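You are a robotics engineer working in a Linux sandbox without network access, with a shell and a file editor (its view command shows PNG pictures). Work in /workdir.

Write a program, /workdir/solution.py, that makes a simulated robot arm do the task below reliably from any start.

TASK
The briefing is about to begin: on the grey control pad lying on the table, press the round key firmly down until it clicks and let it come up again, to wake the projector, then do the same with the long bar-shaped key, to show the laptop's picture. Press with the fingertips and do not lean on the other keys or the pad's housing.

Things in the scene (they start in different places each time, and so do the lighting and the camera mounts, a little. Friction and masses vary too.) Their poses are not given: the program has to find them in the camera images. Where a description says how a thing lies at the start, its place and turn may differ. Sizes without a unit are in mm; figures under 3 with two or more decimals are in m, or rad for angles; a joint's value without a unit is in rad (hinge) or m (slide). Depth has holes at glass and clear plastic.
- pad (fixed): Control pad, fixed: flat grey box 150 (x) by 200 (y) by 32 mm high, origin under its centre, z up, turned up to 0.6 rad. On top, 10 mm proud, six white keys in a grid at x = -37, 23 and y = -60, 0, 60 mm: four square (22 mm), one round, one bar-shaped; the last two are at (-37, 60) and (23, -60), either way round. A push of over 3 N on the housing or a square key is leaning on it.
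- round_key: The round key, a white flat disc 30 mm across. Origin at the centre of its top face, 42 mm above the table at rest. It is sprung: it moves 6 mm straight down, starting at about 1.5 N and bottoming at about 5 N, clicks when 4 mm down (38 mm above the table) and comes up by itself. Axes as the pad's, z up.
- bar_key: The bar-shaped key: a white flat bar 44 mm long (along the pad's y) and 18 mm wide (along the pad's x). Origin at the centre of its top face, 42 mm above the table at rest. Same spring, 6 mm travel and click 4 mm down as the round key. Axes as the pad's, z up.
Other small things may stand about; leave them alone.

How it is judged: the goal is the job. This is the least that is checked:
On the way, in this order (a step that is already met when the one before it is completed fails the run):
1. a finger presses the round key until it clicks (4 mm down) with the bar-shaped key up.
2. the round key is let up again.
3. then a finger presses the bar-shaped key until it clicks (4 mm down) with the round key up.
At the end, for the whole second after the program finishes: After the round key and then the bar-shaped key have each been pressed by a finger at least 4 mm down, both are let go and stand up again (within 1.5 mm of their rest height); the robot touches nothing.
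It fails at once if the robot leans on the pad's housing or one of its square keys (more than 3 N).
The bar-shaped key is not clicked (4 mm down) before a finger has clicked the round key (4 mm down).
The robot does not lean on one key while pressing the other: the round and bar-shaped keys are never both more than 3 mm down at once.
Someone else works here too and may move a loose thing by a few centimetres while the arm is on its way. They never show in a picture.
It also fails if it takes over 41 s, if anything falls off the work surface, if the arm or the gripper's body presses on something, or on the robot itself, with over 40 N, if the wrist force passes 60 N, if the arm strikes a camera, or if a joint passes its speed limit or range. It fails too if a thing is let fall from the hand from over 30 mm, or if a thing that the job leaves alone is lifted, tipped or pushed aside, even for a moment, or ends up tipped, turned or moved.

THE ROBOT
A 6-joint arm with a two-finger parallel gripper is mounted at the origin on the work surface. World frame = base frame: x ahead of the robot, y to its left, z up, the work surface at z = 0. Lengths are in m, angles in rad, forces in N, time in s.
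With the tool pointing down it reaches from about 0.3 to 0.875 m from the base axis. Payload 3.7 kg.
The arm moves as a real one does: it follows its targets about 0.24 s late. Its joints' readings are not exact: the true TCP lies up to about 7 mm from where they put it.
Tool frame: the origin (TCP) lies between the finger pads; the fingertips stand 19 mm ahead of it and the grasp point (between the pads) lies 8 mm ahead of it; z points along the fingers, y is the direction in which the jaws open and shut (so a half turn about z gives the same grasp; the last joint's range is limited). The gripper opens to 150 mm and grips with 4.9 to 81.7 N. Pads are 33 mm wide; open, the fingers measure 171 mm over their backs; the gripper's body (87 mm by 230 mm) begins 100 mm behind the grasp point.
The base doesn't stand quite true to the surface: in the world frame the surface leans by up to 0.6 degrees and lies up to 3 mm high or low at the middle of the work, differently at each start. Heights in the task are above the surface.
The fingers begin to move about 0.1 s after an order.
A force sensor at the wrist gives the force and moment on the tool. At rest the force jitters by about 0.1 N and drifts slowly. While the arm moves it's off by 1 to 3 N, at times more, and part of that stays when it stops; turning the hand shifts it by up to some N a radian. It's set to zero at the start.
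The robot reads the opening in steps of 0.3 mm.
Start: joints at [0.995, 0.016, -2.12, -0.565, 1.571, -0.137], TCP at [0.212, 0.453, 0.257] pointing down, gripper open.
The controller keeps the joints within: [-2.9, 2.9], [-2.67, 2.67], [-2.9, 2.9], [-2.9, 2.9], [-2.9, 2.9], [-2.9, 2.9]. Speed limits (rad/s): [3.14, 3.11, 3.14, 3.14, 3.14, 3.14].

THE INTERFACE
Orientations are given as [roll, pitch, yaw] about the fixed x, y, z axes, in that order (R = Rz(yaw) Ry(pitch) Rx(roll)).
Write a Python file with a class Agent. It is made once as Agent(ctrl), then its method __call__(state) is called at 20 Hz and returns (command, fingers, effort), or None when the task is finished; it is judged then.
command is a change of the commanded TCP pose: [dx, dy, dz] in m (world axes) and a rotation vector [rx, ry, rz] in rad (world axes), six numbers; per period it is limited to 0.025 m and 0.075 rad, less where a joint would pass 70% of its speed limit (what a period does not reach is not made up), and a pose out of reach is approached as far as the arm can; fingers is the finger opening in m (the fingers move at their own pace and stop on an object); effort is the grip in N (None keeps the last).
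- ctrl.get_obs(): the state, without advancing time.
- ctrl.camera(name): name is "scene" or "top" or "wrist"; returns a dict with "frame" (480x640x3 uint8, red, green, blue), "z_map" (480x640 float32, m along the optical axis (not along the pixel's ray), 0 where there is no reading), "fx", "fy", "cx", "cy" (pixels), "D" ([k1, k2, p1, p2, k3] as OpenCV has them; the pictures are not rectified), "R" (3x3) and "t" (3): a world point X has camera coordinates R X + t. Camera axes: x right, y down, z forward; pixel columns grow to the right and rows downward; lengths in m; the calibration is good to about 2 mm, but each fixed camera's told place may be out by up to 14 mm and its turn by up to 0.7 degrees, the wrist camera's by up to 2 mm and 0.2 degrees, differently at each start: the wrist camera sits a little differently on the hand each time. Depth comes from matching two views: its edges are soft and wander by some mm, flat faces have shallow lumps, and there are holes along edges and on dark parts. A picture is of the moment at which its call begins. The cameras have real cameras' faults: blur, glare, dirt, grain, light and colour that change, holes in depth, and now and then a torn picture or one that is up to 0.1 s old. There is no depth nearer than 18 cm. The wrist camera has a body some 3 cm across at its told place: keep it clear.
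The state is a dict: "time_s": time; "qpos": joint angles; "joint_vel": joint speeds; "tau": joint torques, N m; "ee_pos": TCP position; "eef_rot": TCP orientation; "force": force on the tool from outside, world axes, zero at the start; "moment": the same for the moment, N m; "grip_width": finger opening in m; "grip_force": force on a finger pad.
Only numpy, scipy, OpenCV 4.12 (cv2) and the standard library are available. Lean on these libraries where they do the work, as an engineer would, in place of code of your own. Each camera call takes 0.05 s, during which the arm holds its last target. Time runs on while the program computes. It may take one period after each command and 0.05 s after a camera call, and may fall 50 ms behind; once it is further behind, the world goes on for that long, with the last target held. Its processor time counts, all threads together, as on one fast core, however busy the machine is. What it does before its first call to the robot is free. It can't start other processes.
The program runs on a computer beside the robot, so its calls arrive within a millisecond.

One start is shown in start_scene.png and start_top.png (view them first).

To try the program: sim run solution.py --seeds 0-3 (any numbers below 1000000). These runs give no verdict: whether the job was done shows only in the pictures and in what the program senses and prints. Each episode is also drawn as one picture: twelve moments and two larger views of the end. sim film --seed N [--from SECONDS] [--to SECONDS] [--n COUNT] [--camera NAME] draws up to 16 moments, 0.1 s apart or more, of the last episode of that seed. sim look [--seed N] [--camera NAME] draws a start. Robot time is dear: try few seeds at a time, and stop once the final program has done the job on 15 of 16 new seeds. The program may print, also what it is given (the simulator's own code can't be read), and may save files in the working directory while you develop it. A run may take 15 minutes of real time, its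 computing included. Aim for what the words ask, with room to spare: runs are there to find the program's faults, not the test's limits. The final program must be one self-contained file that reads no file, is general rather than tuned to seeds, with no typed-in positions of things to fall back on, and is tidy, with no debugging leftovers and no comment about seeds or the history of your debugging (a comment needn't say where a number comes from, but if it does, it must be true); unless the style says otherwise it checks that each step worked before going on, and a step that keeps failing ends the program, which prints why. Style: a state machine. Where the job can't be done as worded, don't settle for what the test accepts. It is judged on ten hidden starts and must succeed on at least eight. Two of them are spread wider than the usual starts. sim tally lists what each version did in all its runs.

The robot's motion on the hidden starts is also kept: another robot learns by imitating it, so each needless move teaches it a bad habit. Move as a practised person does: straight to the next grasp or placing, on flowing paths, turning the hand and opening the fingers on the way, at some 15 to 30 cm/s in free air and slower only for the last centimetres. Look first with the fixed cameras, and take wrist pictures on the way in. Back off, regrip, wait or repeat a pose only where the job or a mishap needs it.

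View /workdir/start_scene.png

View /workdir/start_top.png

```bash
cd /workdir; ls -la; sim --help; sim run --help; sim look --help; sim film --help
```

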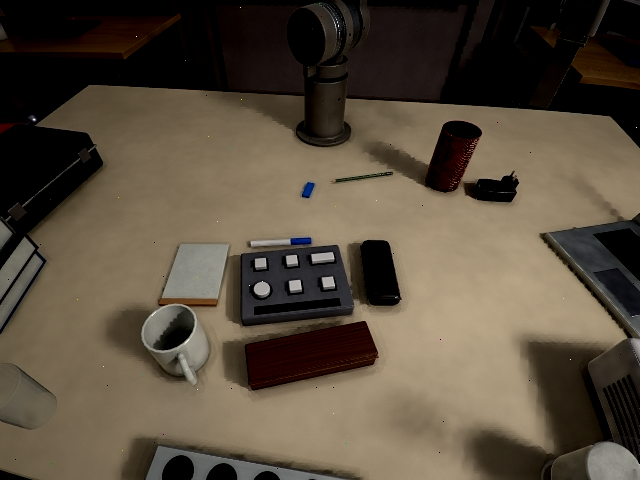

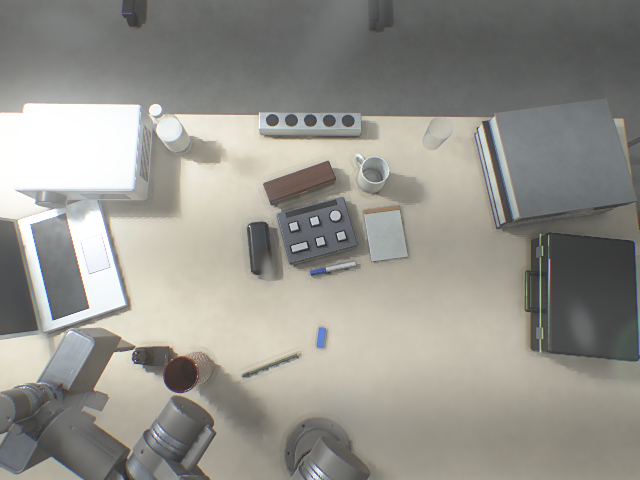

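```text
total 632
drwxr-xr-x  3 agent agent   4096 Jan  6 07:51 .
drwxr-xr-x 23 root  root    4096 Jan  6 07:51 ..
drwxr-xr-x  2 agent agent   4096 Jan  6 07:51 pics
-rw-r--r--  1 agent agent 304020 Jan  1  1970 start_scene.png
-rw-r--r--  1 agent agent 324370 Jan  1  1970 start_top.png
usage: sim [-h] {run,look,film,tally} ...

positional arguments:
  {run,look,film,tally}

options:
  -h, --help            show this help message and exit
usage: sim run [-h] [--seeds SEEDS] [--film] program

positional arguments:
  program

options:
  -h, --help     show this help message and exit
  --seeds SEEDS
  --film
usage: sim look [-h] [--seed SEED] [--camera CAMERA]

options:
  -h, --help       show this help message and exit
  --seed SEED
  --camera CAMERA
usage: sim film [-h] [--seed SEED] [--from START] [--to STOP] [--n N]
                [--camera CAMERA]

options:
  -h, --help       show this help message and exit
  --seed SEED
  --from START
  --to STOP
  --n N
  --camera CAMERA
```

```bash
cd /workdir; mkdir -p data; cat > cap.py <<'E'
import numpy as np, pickle, time, os
class Agent:
    def __init__(s, ctrl): s.c=ctrl
    def __call__(s, st):
        d={n:s.c.camera(n) for n in ("scene","top","wrist")}
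        d['st']=st
        k=len([f for f in os.listdir('data') if f.startswith('s')])
        pickle.dump(d,open(f'data/s{k}.pkl','wb'))
        if k==0:
            print(st)
            for n in ("scene","top","wrist"): print(n,{a:b for a,b in d[n].items() if a not in('frame','z_map')})
        return None
E
sim run cap.py --seeds 0-5; ls data pics; nproc
```

```text
seed 0: ran (1.45 s)
  peaks (forces smoothed over 0.04 s; joint_speed as a share of its limit): {'wrist_N': 0.04, 'joint_speed': 0.0}
seed 1: ran (1.45 s)
  peaks (forces smoothed over 0.04 s; joint_speed as a share of its limit): {'wrist_N': 0.02, 'joint_speed': 0.0}
seed 2: ran (1.45 s)
  peaks (forces smoothed over 0.04 s; joint_speed as a share of its limit): {'wrist_N': 0.03, 'joint_speed': 0.0}
seed 3: ran (1.45 s)
  peaks (forces smoothed over 0.04 s; joint_speed as a share of its limit): {'wrist_N': 0.02, 'joint_speed': 0.0}
  printed:
    {'time_s': 0.0, 'qpos': array([ 0.99520056,  0.01640953, -2.11962729, -0.56427402,  1.57081179,
           -0.13680034]), 'joint_vel': array([-0.00153108,  0.00207579,  0.00107303,  0.00202486, -0.00016057,
           -0.00205253]), 'tau': array([ 1.52257088e-01, -1.74845068e+01,  1.81857287e+01, -4.75381589e+00,
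            2.09906087e-02, -7.53523121e-03]), 'ee_pos': array([0.21230847, 0.4525025 , 0.25716772]), 'eef_rot': array([-3.14144553e+00,  9.55343477e-04,  1.13200096e+00]), 'force': array([0., 0., 0.]), 'moment': array([-0.00368572,  0.00057729,  0.00280972]), 'grip_force': 0.0, 'grip_width': 0.149894}
    scene {'fx': 325.02, 'fy': 323.2, 'cx': 297.21, 'cy': 246.1, 'D': array([ 0.021, -0.033,  0.   ,  0.   ,  0.   ]), 'R': array([[-0.09799152,  0.99516915, -0.00600134],
           [ 0.7729413 ,  0.0723081 , -0.63034378],
           [-0.62686474, -0.06640703, -0.77629292]]), 't': array([ 0.04872892, -0.39930954,  1.01213436])}
    top {'fx': 429.355, 'fy': 429.355, 'cx': 319.985, 'cy': 241.26, 'D': array([0., 0., 0., 0., 0.]), 'R': array([[ 0.02349535, -0.99971224, -0.00483886],
           [-0.98645302, -0.02239716, -0.16250786],
           [ 0.16235272,  0.00859148, -0.98669538]]), 't': array([0.00907453, 0.52943732, 1.13578872])}
    wrist {'fx': 487.38, 'fy': 487.38, 'cx': 326.18666666666667, 'cy': 228.01999999999998, 'D': array([0., 0., 0., 0., 0.]), 'R': array([[ 9.05106085e-01, -4.25185328e-01, -6.41335669e-04],
           [-4.15961588e-01, -8.85781676e-01,  2.05831922e-01],
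           [-8.80847968e-02, -1.86032955e-01, -9.78587149e-01]]), 't': array([0.01557792, 0.46289783, 0.55171991])}
seed 4: ran (1.45 s)
  peaks (forces smoothed over 0.04 s; joint_speed as a share of its limit): {'wrist_N': 0.03, 'joint_speed': 0.0}
seed 5: ran (1.45 s)
  peaks (forces smoothed over 0.04 s; joint_speed as a share of its limit): {'wrist_N': 0.02, 'joint_speed': 0.0}
6 run
data:
s0.pkl
s1.pkl
s2.pkl
s3.pkl
s4.pkl
s5.pkl

pics:
4
```

```bash
cd /workdir; cat > v.py <<'E'
import pickle,numpy as np,cv2
from scipy.spatial.transform import Rotation as Ro
rows=[]
for k in range(6):
    d=pickle.load(open(f'data/s{k}.pkl','rb'))
    rows.append(np.hstack([d[n]['frame'][...,::-1] for n in('scene','top','wrist')]))
    for n in('scene','top','wrist'):
        c=d[n]; print(k,n,(-c['R'].T@c['t']).round(3),c['fx'])
    R=Ro.from_euler('xyz',d['st']['eef_rot']).as_matrix();c=d['wrist']
    print(R.T@(-c['R'].T@c['t']-d['st']['ee_pos']),(R.T@c['R'].T).round(3))
cv2.imwrite('a.png',np.vstack(rows[:3]));cv2.imwrite('b.png',np.vstack(rows[3:]))
E
python3 v.py
```

View /workdir/a.png

View /workdir/b.png

```text
0 scene [0.948 0.048 0.534] 325.02
0 top [0.338 0.011 1.207] 429.355
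0 wrist [0.227 0.519 0.445] 487.38
[ 0.0665407  -0.01505983 -0.18753058] [[-0.    -0.979 -0.205]
 [ 1.    -0.    -0.001]
 [ 0.    -0.205  0.979]]
1 scene [0.95  0.059 0.531] 325.02
1 top [0.335 0.023 1.211] 429.355
1 wrist [0.227 0.519 0.445] 487.38
[ 0.06651042 -0.01506358 -0.18760497] [[-0.    -0.979 -0.205]
 [ 1.    -0.    -0.001]
 [ 0.    -0.205  0.979]]
2 scene [0.935 0.047 0.556] 325.02
2 top [ 0.347 -0.002  1.186] 429.355
2 wrist [0.227 0.519 0.445] 487.38
[ 0.06650949 -0.01506878 -0.18760156] [[-0.    -0.979 -0.205]
 [ 1.    -0.    -0.001]
 [ 0.    -0.205  0.979]]
3 scene [0.945 0.031 0.503] 325.02
3 top [0.329 0.018 1.199] 429.355
3 wrist [0.227 0.519 0.445] 487.38
[ 0.06653933 -0.01506243 -0.18752816] [[-0.    -0.979 -0.205]
 [ 1.    -0.    -0.001]
 [ 0.001 -0.205  0.979]]
4 scene [0.945 0.038 0.535] 325.02
4 top [0.333 0.017 1.187] 429.355
4 wrist [0.227 0.519 0.445] 487.38
[ 0.06651209 -0.01506459 -0.18759886] [[-0.    -0.979 -0.205]
 [ 1.    -0.    -0.001]
 [ 0.    -0.205  0.979]]
5 scene [0.953 0.073 0.539] 325.02
5 top [0.329 0.006 1.202] 429.355
5 wrist [0.227 0.519 0.445] 487.38
[ 0.06650843 -0.01506466 -0.18761742] [[-0.    -0.979 -0.205]
 [ 1.    -0.    -0.001]
 [ 0.    -0.205  0.979]]
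```

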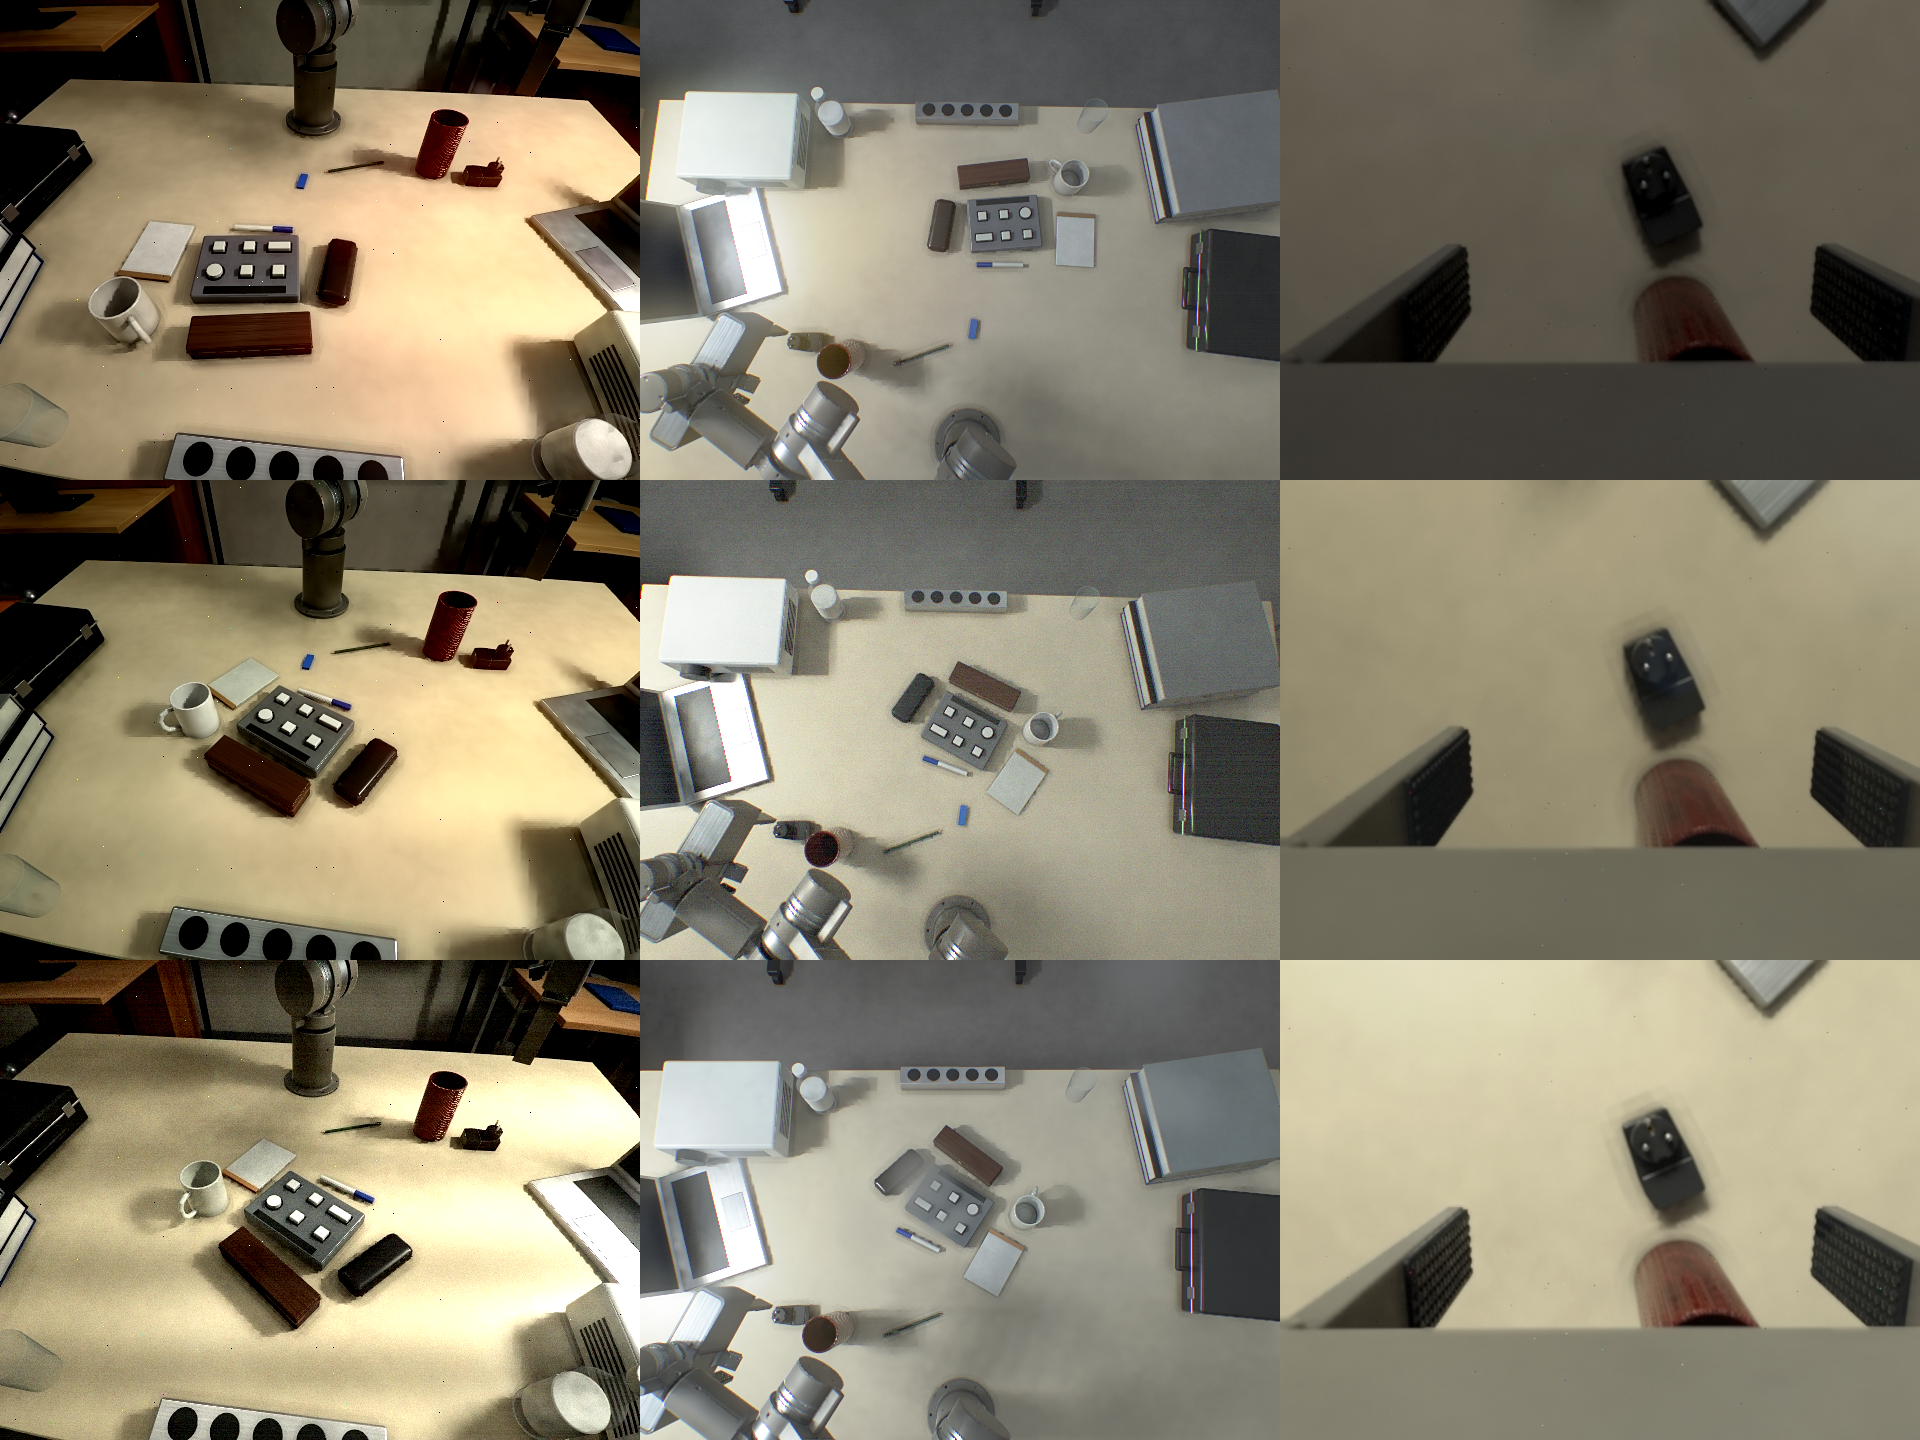

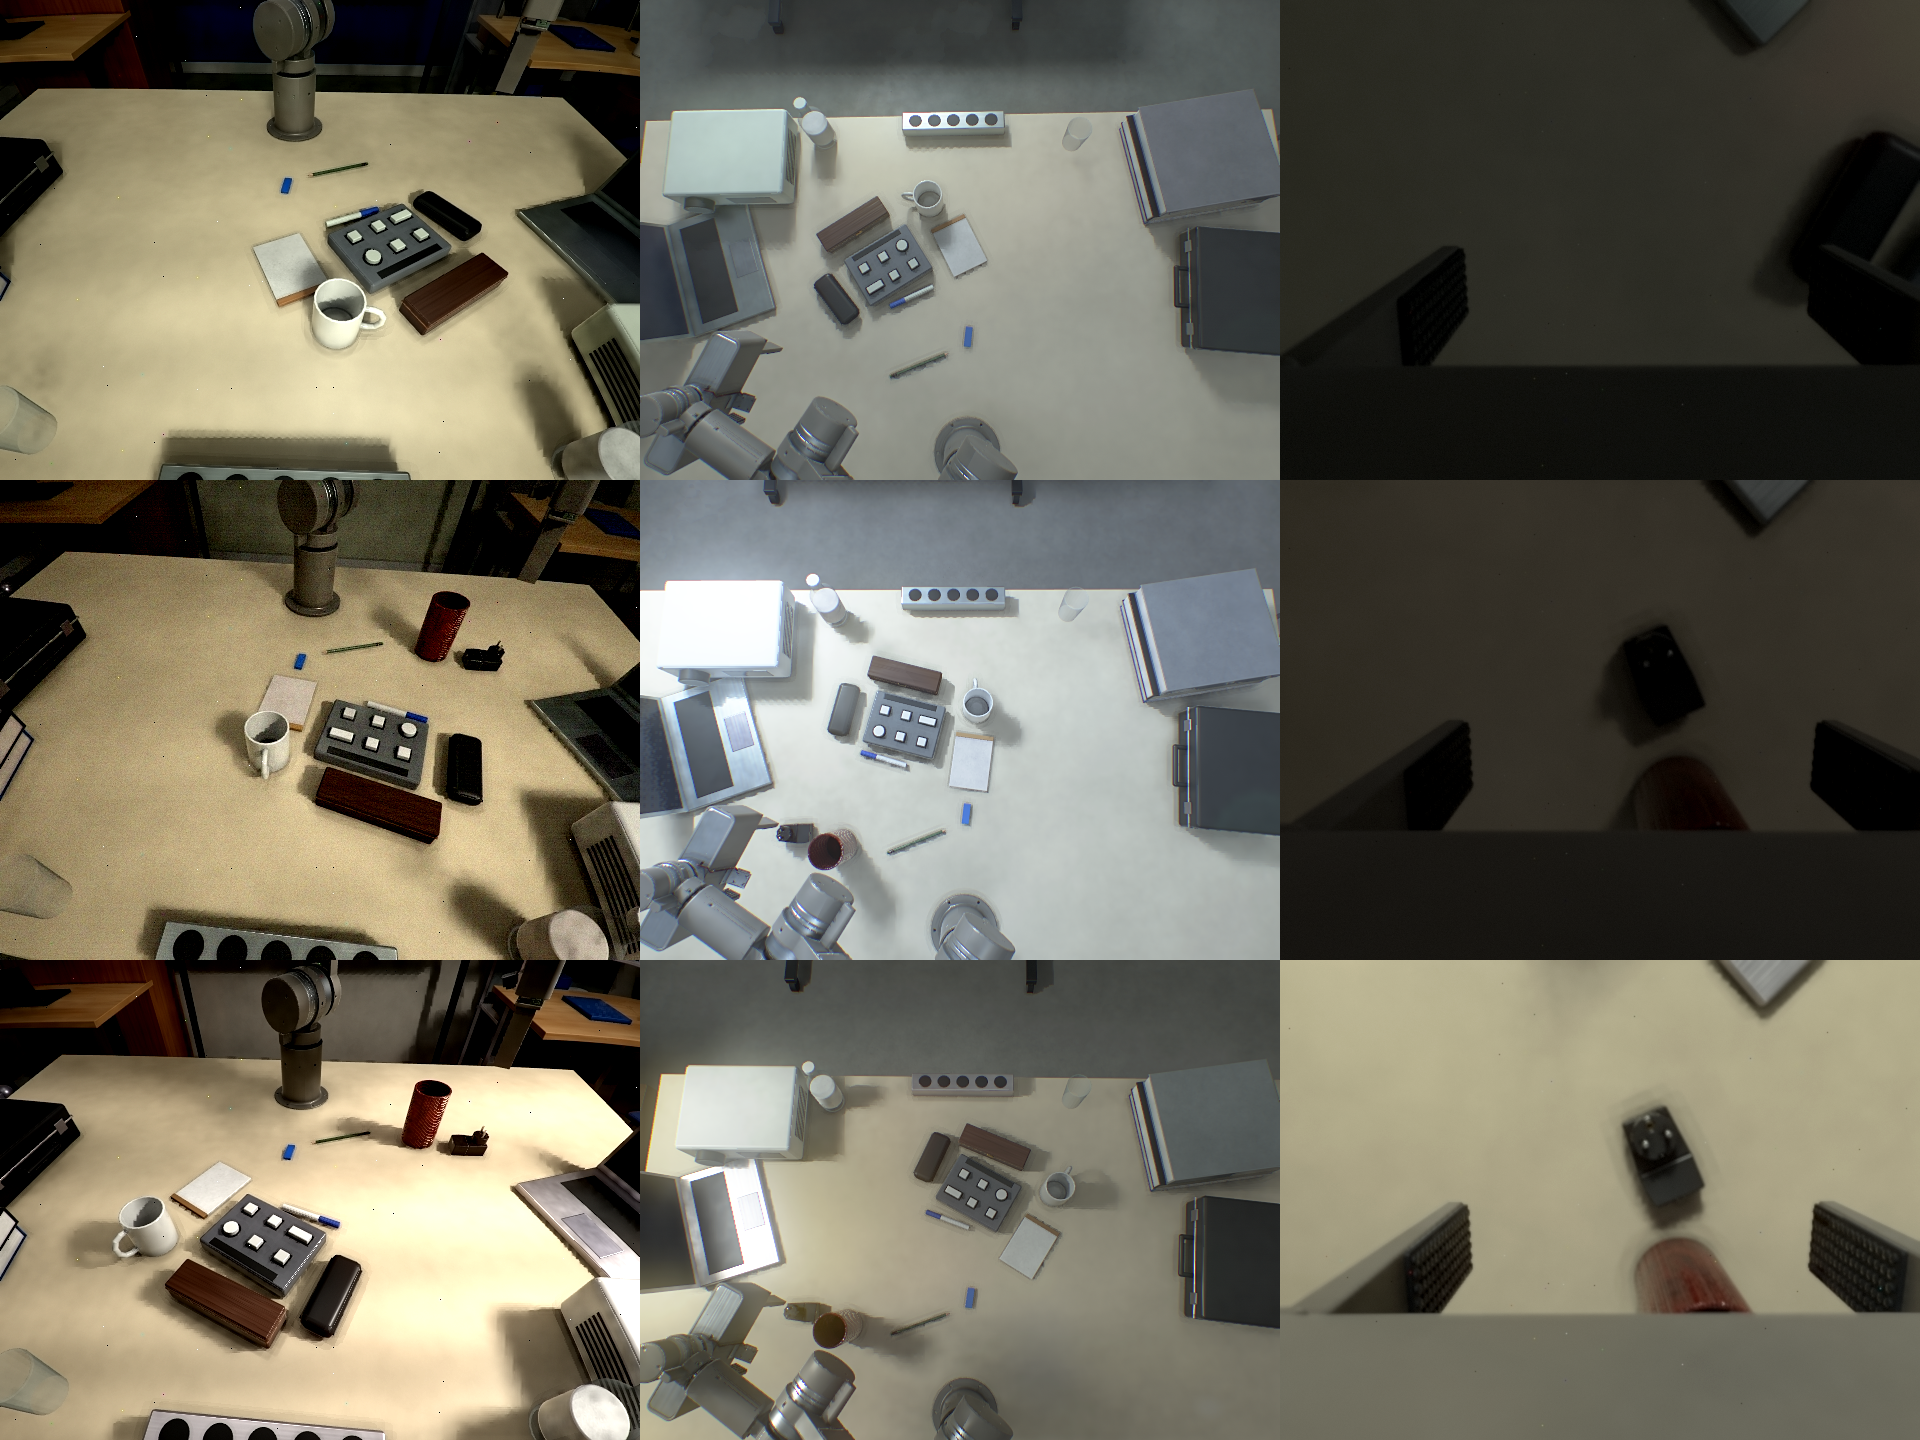

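```bash
cd /workdir; cat > v2.py <<'E'
import pickle,numpy as np,cv2
rows=[]
for k in (0,2,3):
    d=pickle.load(open(f'data/s{k}.pkl','rb'));r=[]
    for n in('scene','top','wrist'):
        c=d[n];u,v=np.meshgrid(np.arange(640),np.arange(480));z=c['z_map']
        P=(np.dstack([(u-c['cx'])/c['fx']*z,(v-c['cy'])/c['fy']*z,z])-c['t'])@c['R']
        im=cv2.applyColorMap(np.clip((P[...,2]+.02)/.22*255,0,255).astype('u1'),cv2.COLORMAP_TURBO);im[z==0]=0;r.append(im)
        if n=='top' and k==0:
            for nm,(a,b) in dict(mug=(430,176),cup=(200,358),bottle=(185,105),proj=(100,140),books=(580,150),case=(590,300),table=(400,330),pad=(365,222),glass=(452,115)).items():
                w=P[b-20:b+20,a-20:a+20][z[b-20:b+20,a-20:a+20]>0];print(nm,np.median(w,0).round(3),np.percentile(w[:,2],99).round(3))
    rows.append(np.hstack(r))
cv2.imwrite('a.png',np.vstack(rows))
E
python3 v2.py
```

View /workdir/a.png

```text
mug [ 0.724 -0.283  0.03 ] 0.088
cup [0.213 0.33  0.073] 0.139
bottle [0.922 0.473 0.006] 0.218
proj [0.781 0.62  0.115] 0.12
books [ 0.771 -0.649  0.139] 0.144
case [ 0.385 -0.665  0.107] 0.112
table [ 0.295 -0.202  0.005] 0.01
pad [ 0.588 -0.101  0.04 ] 0.051
glass [ 0.921 -0.406  0.008] 0.017
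```

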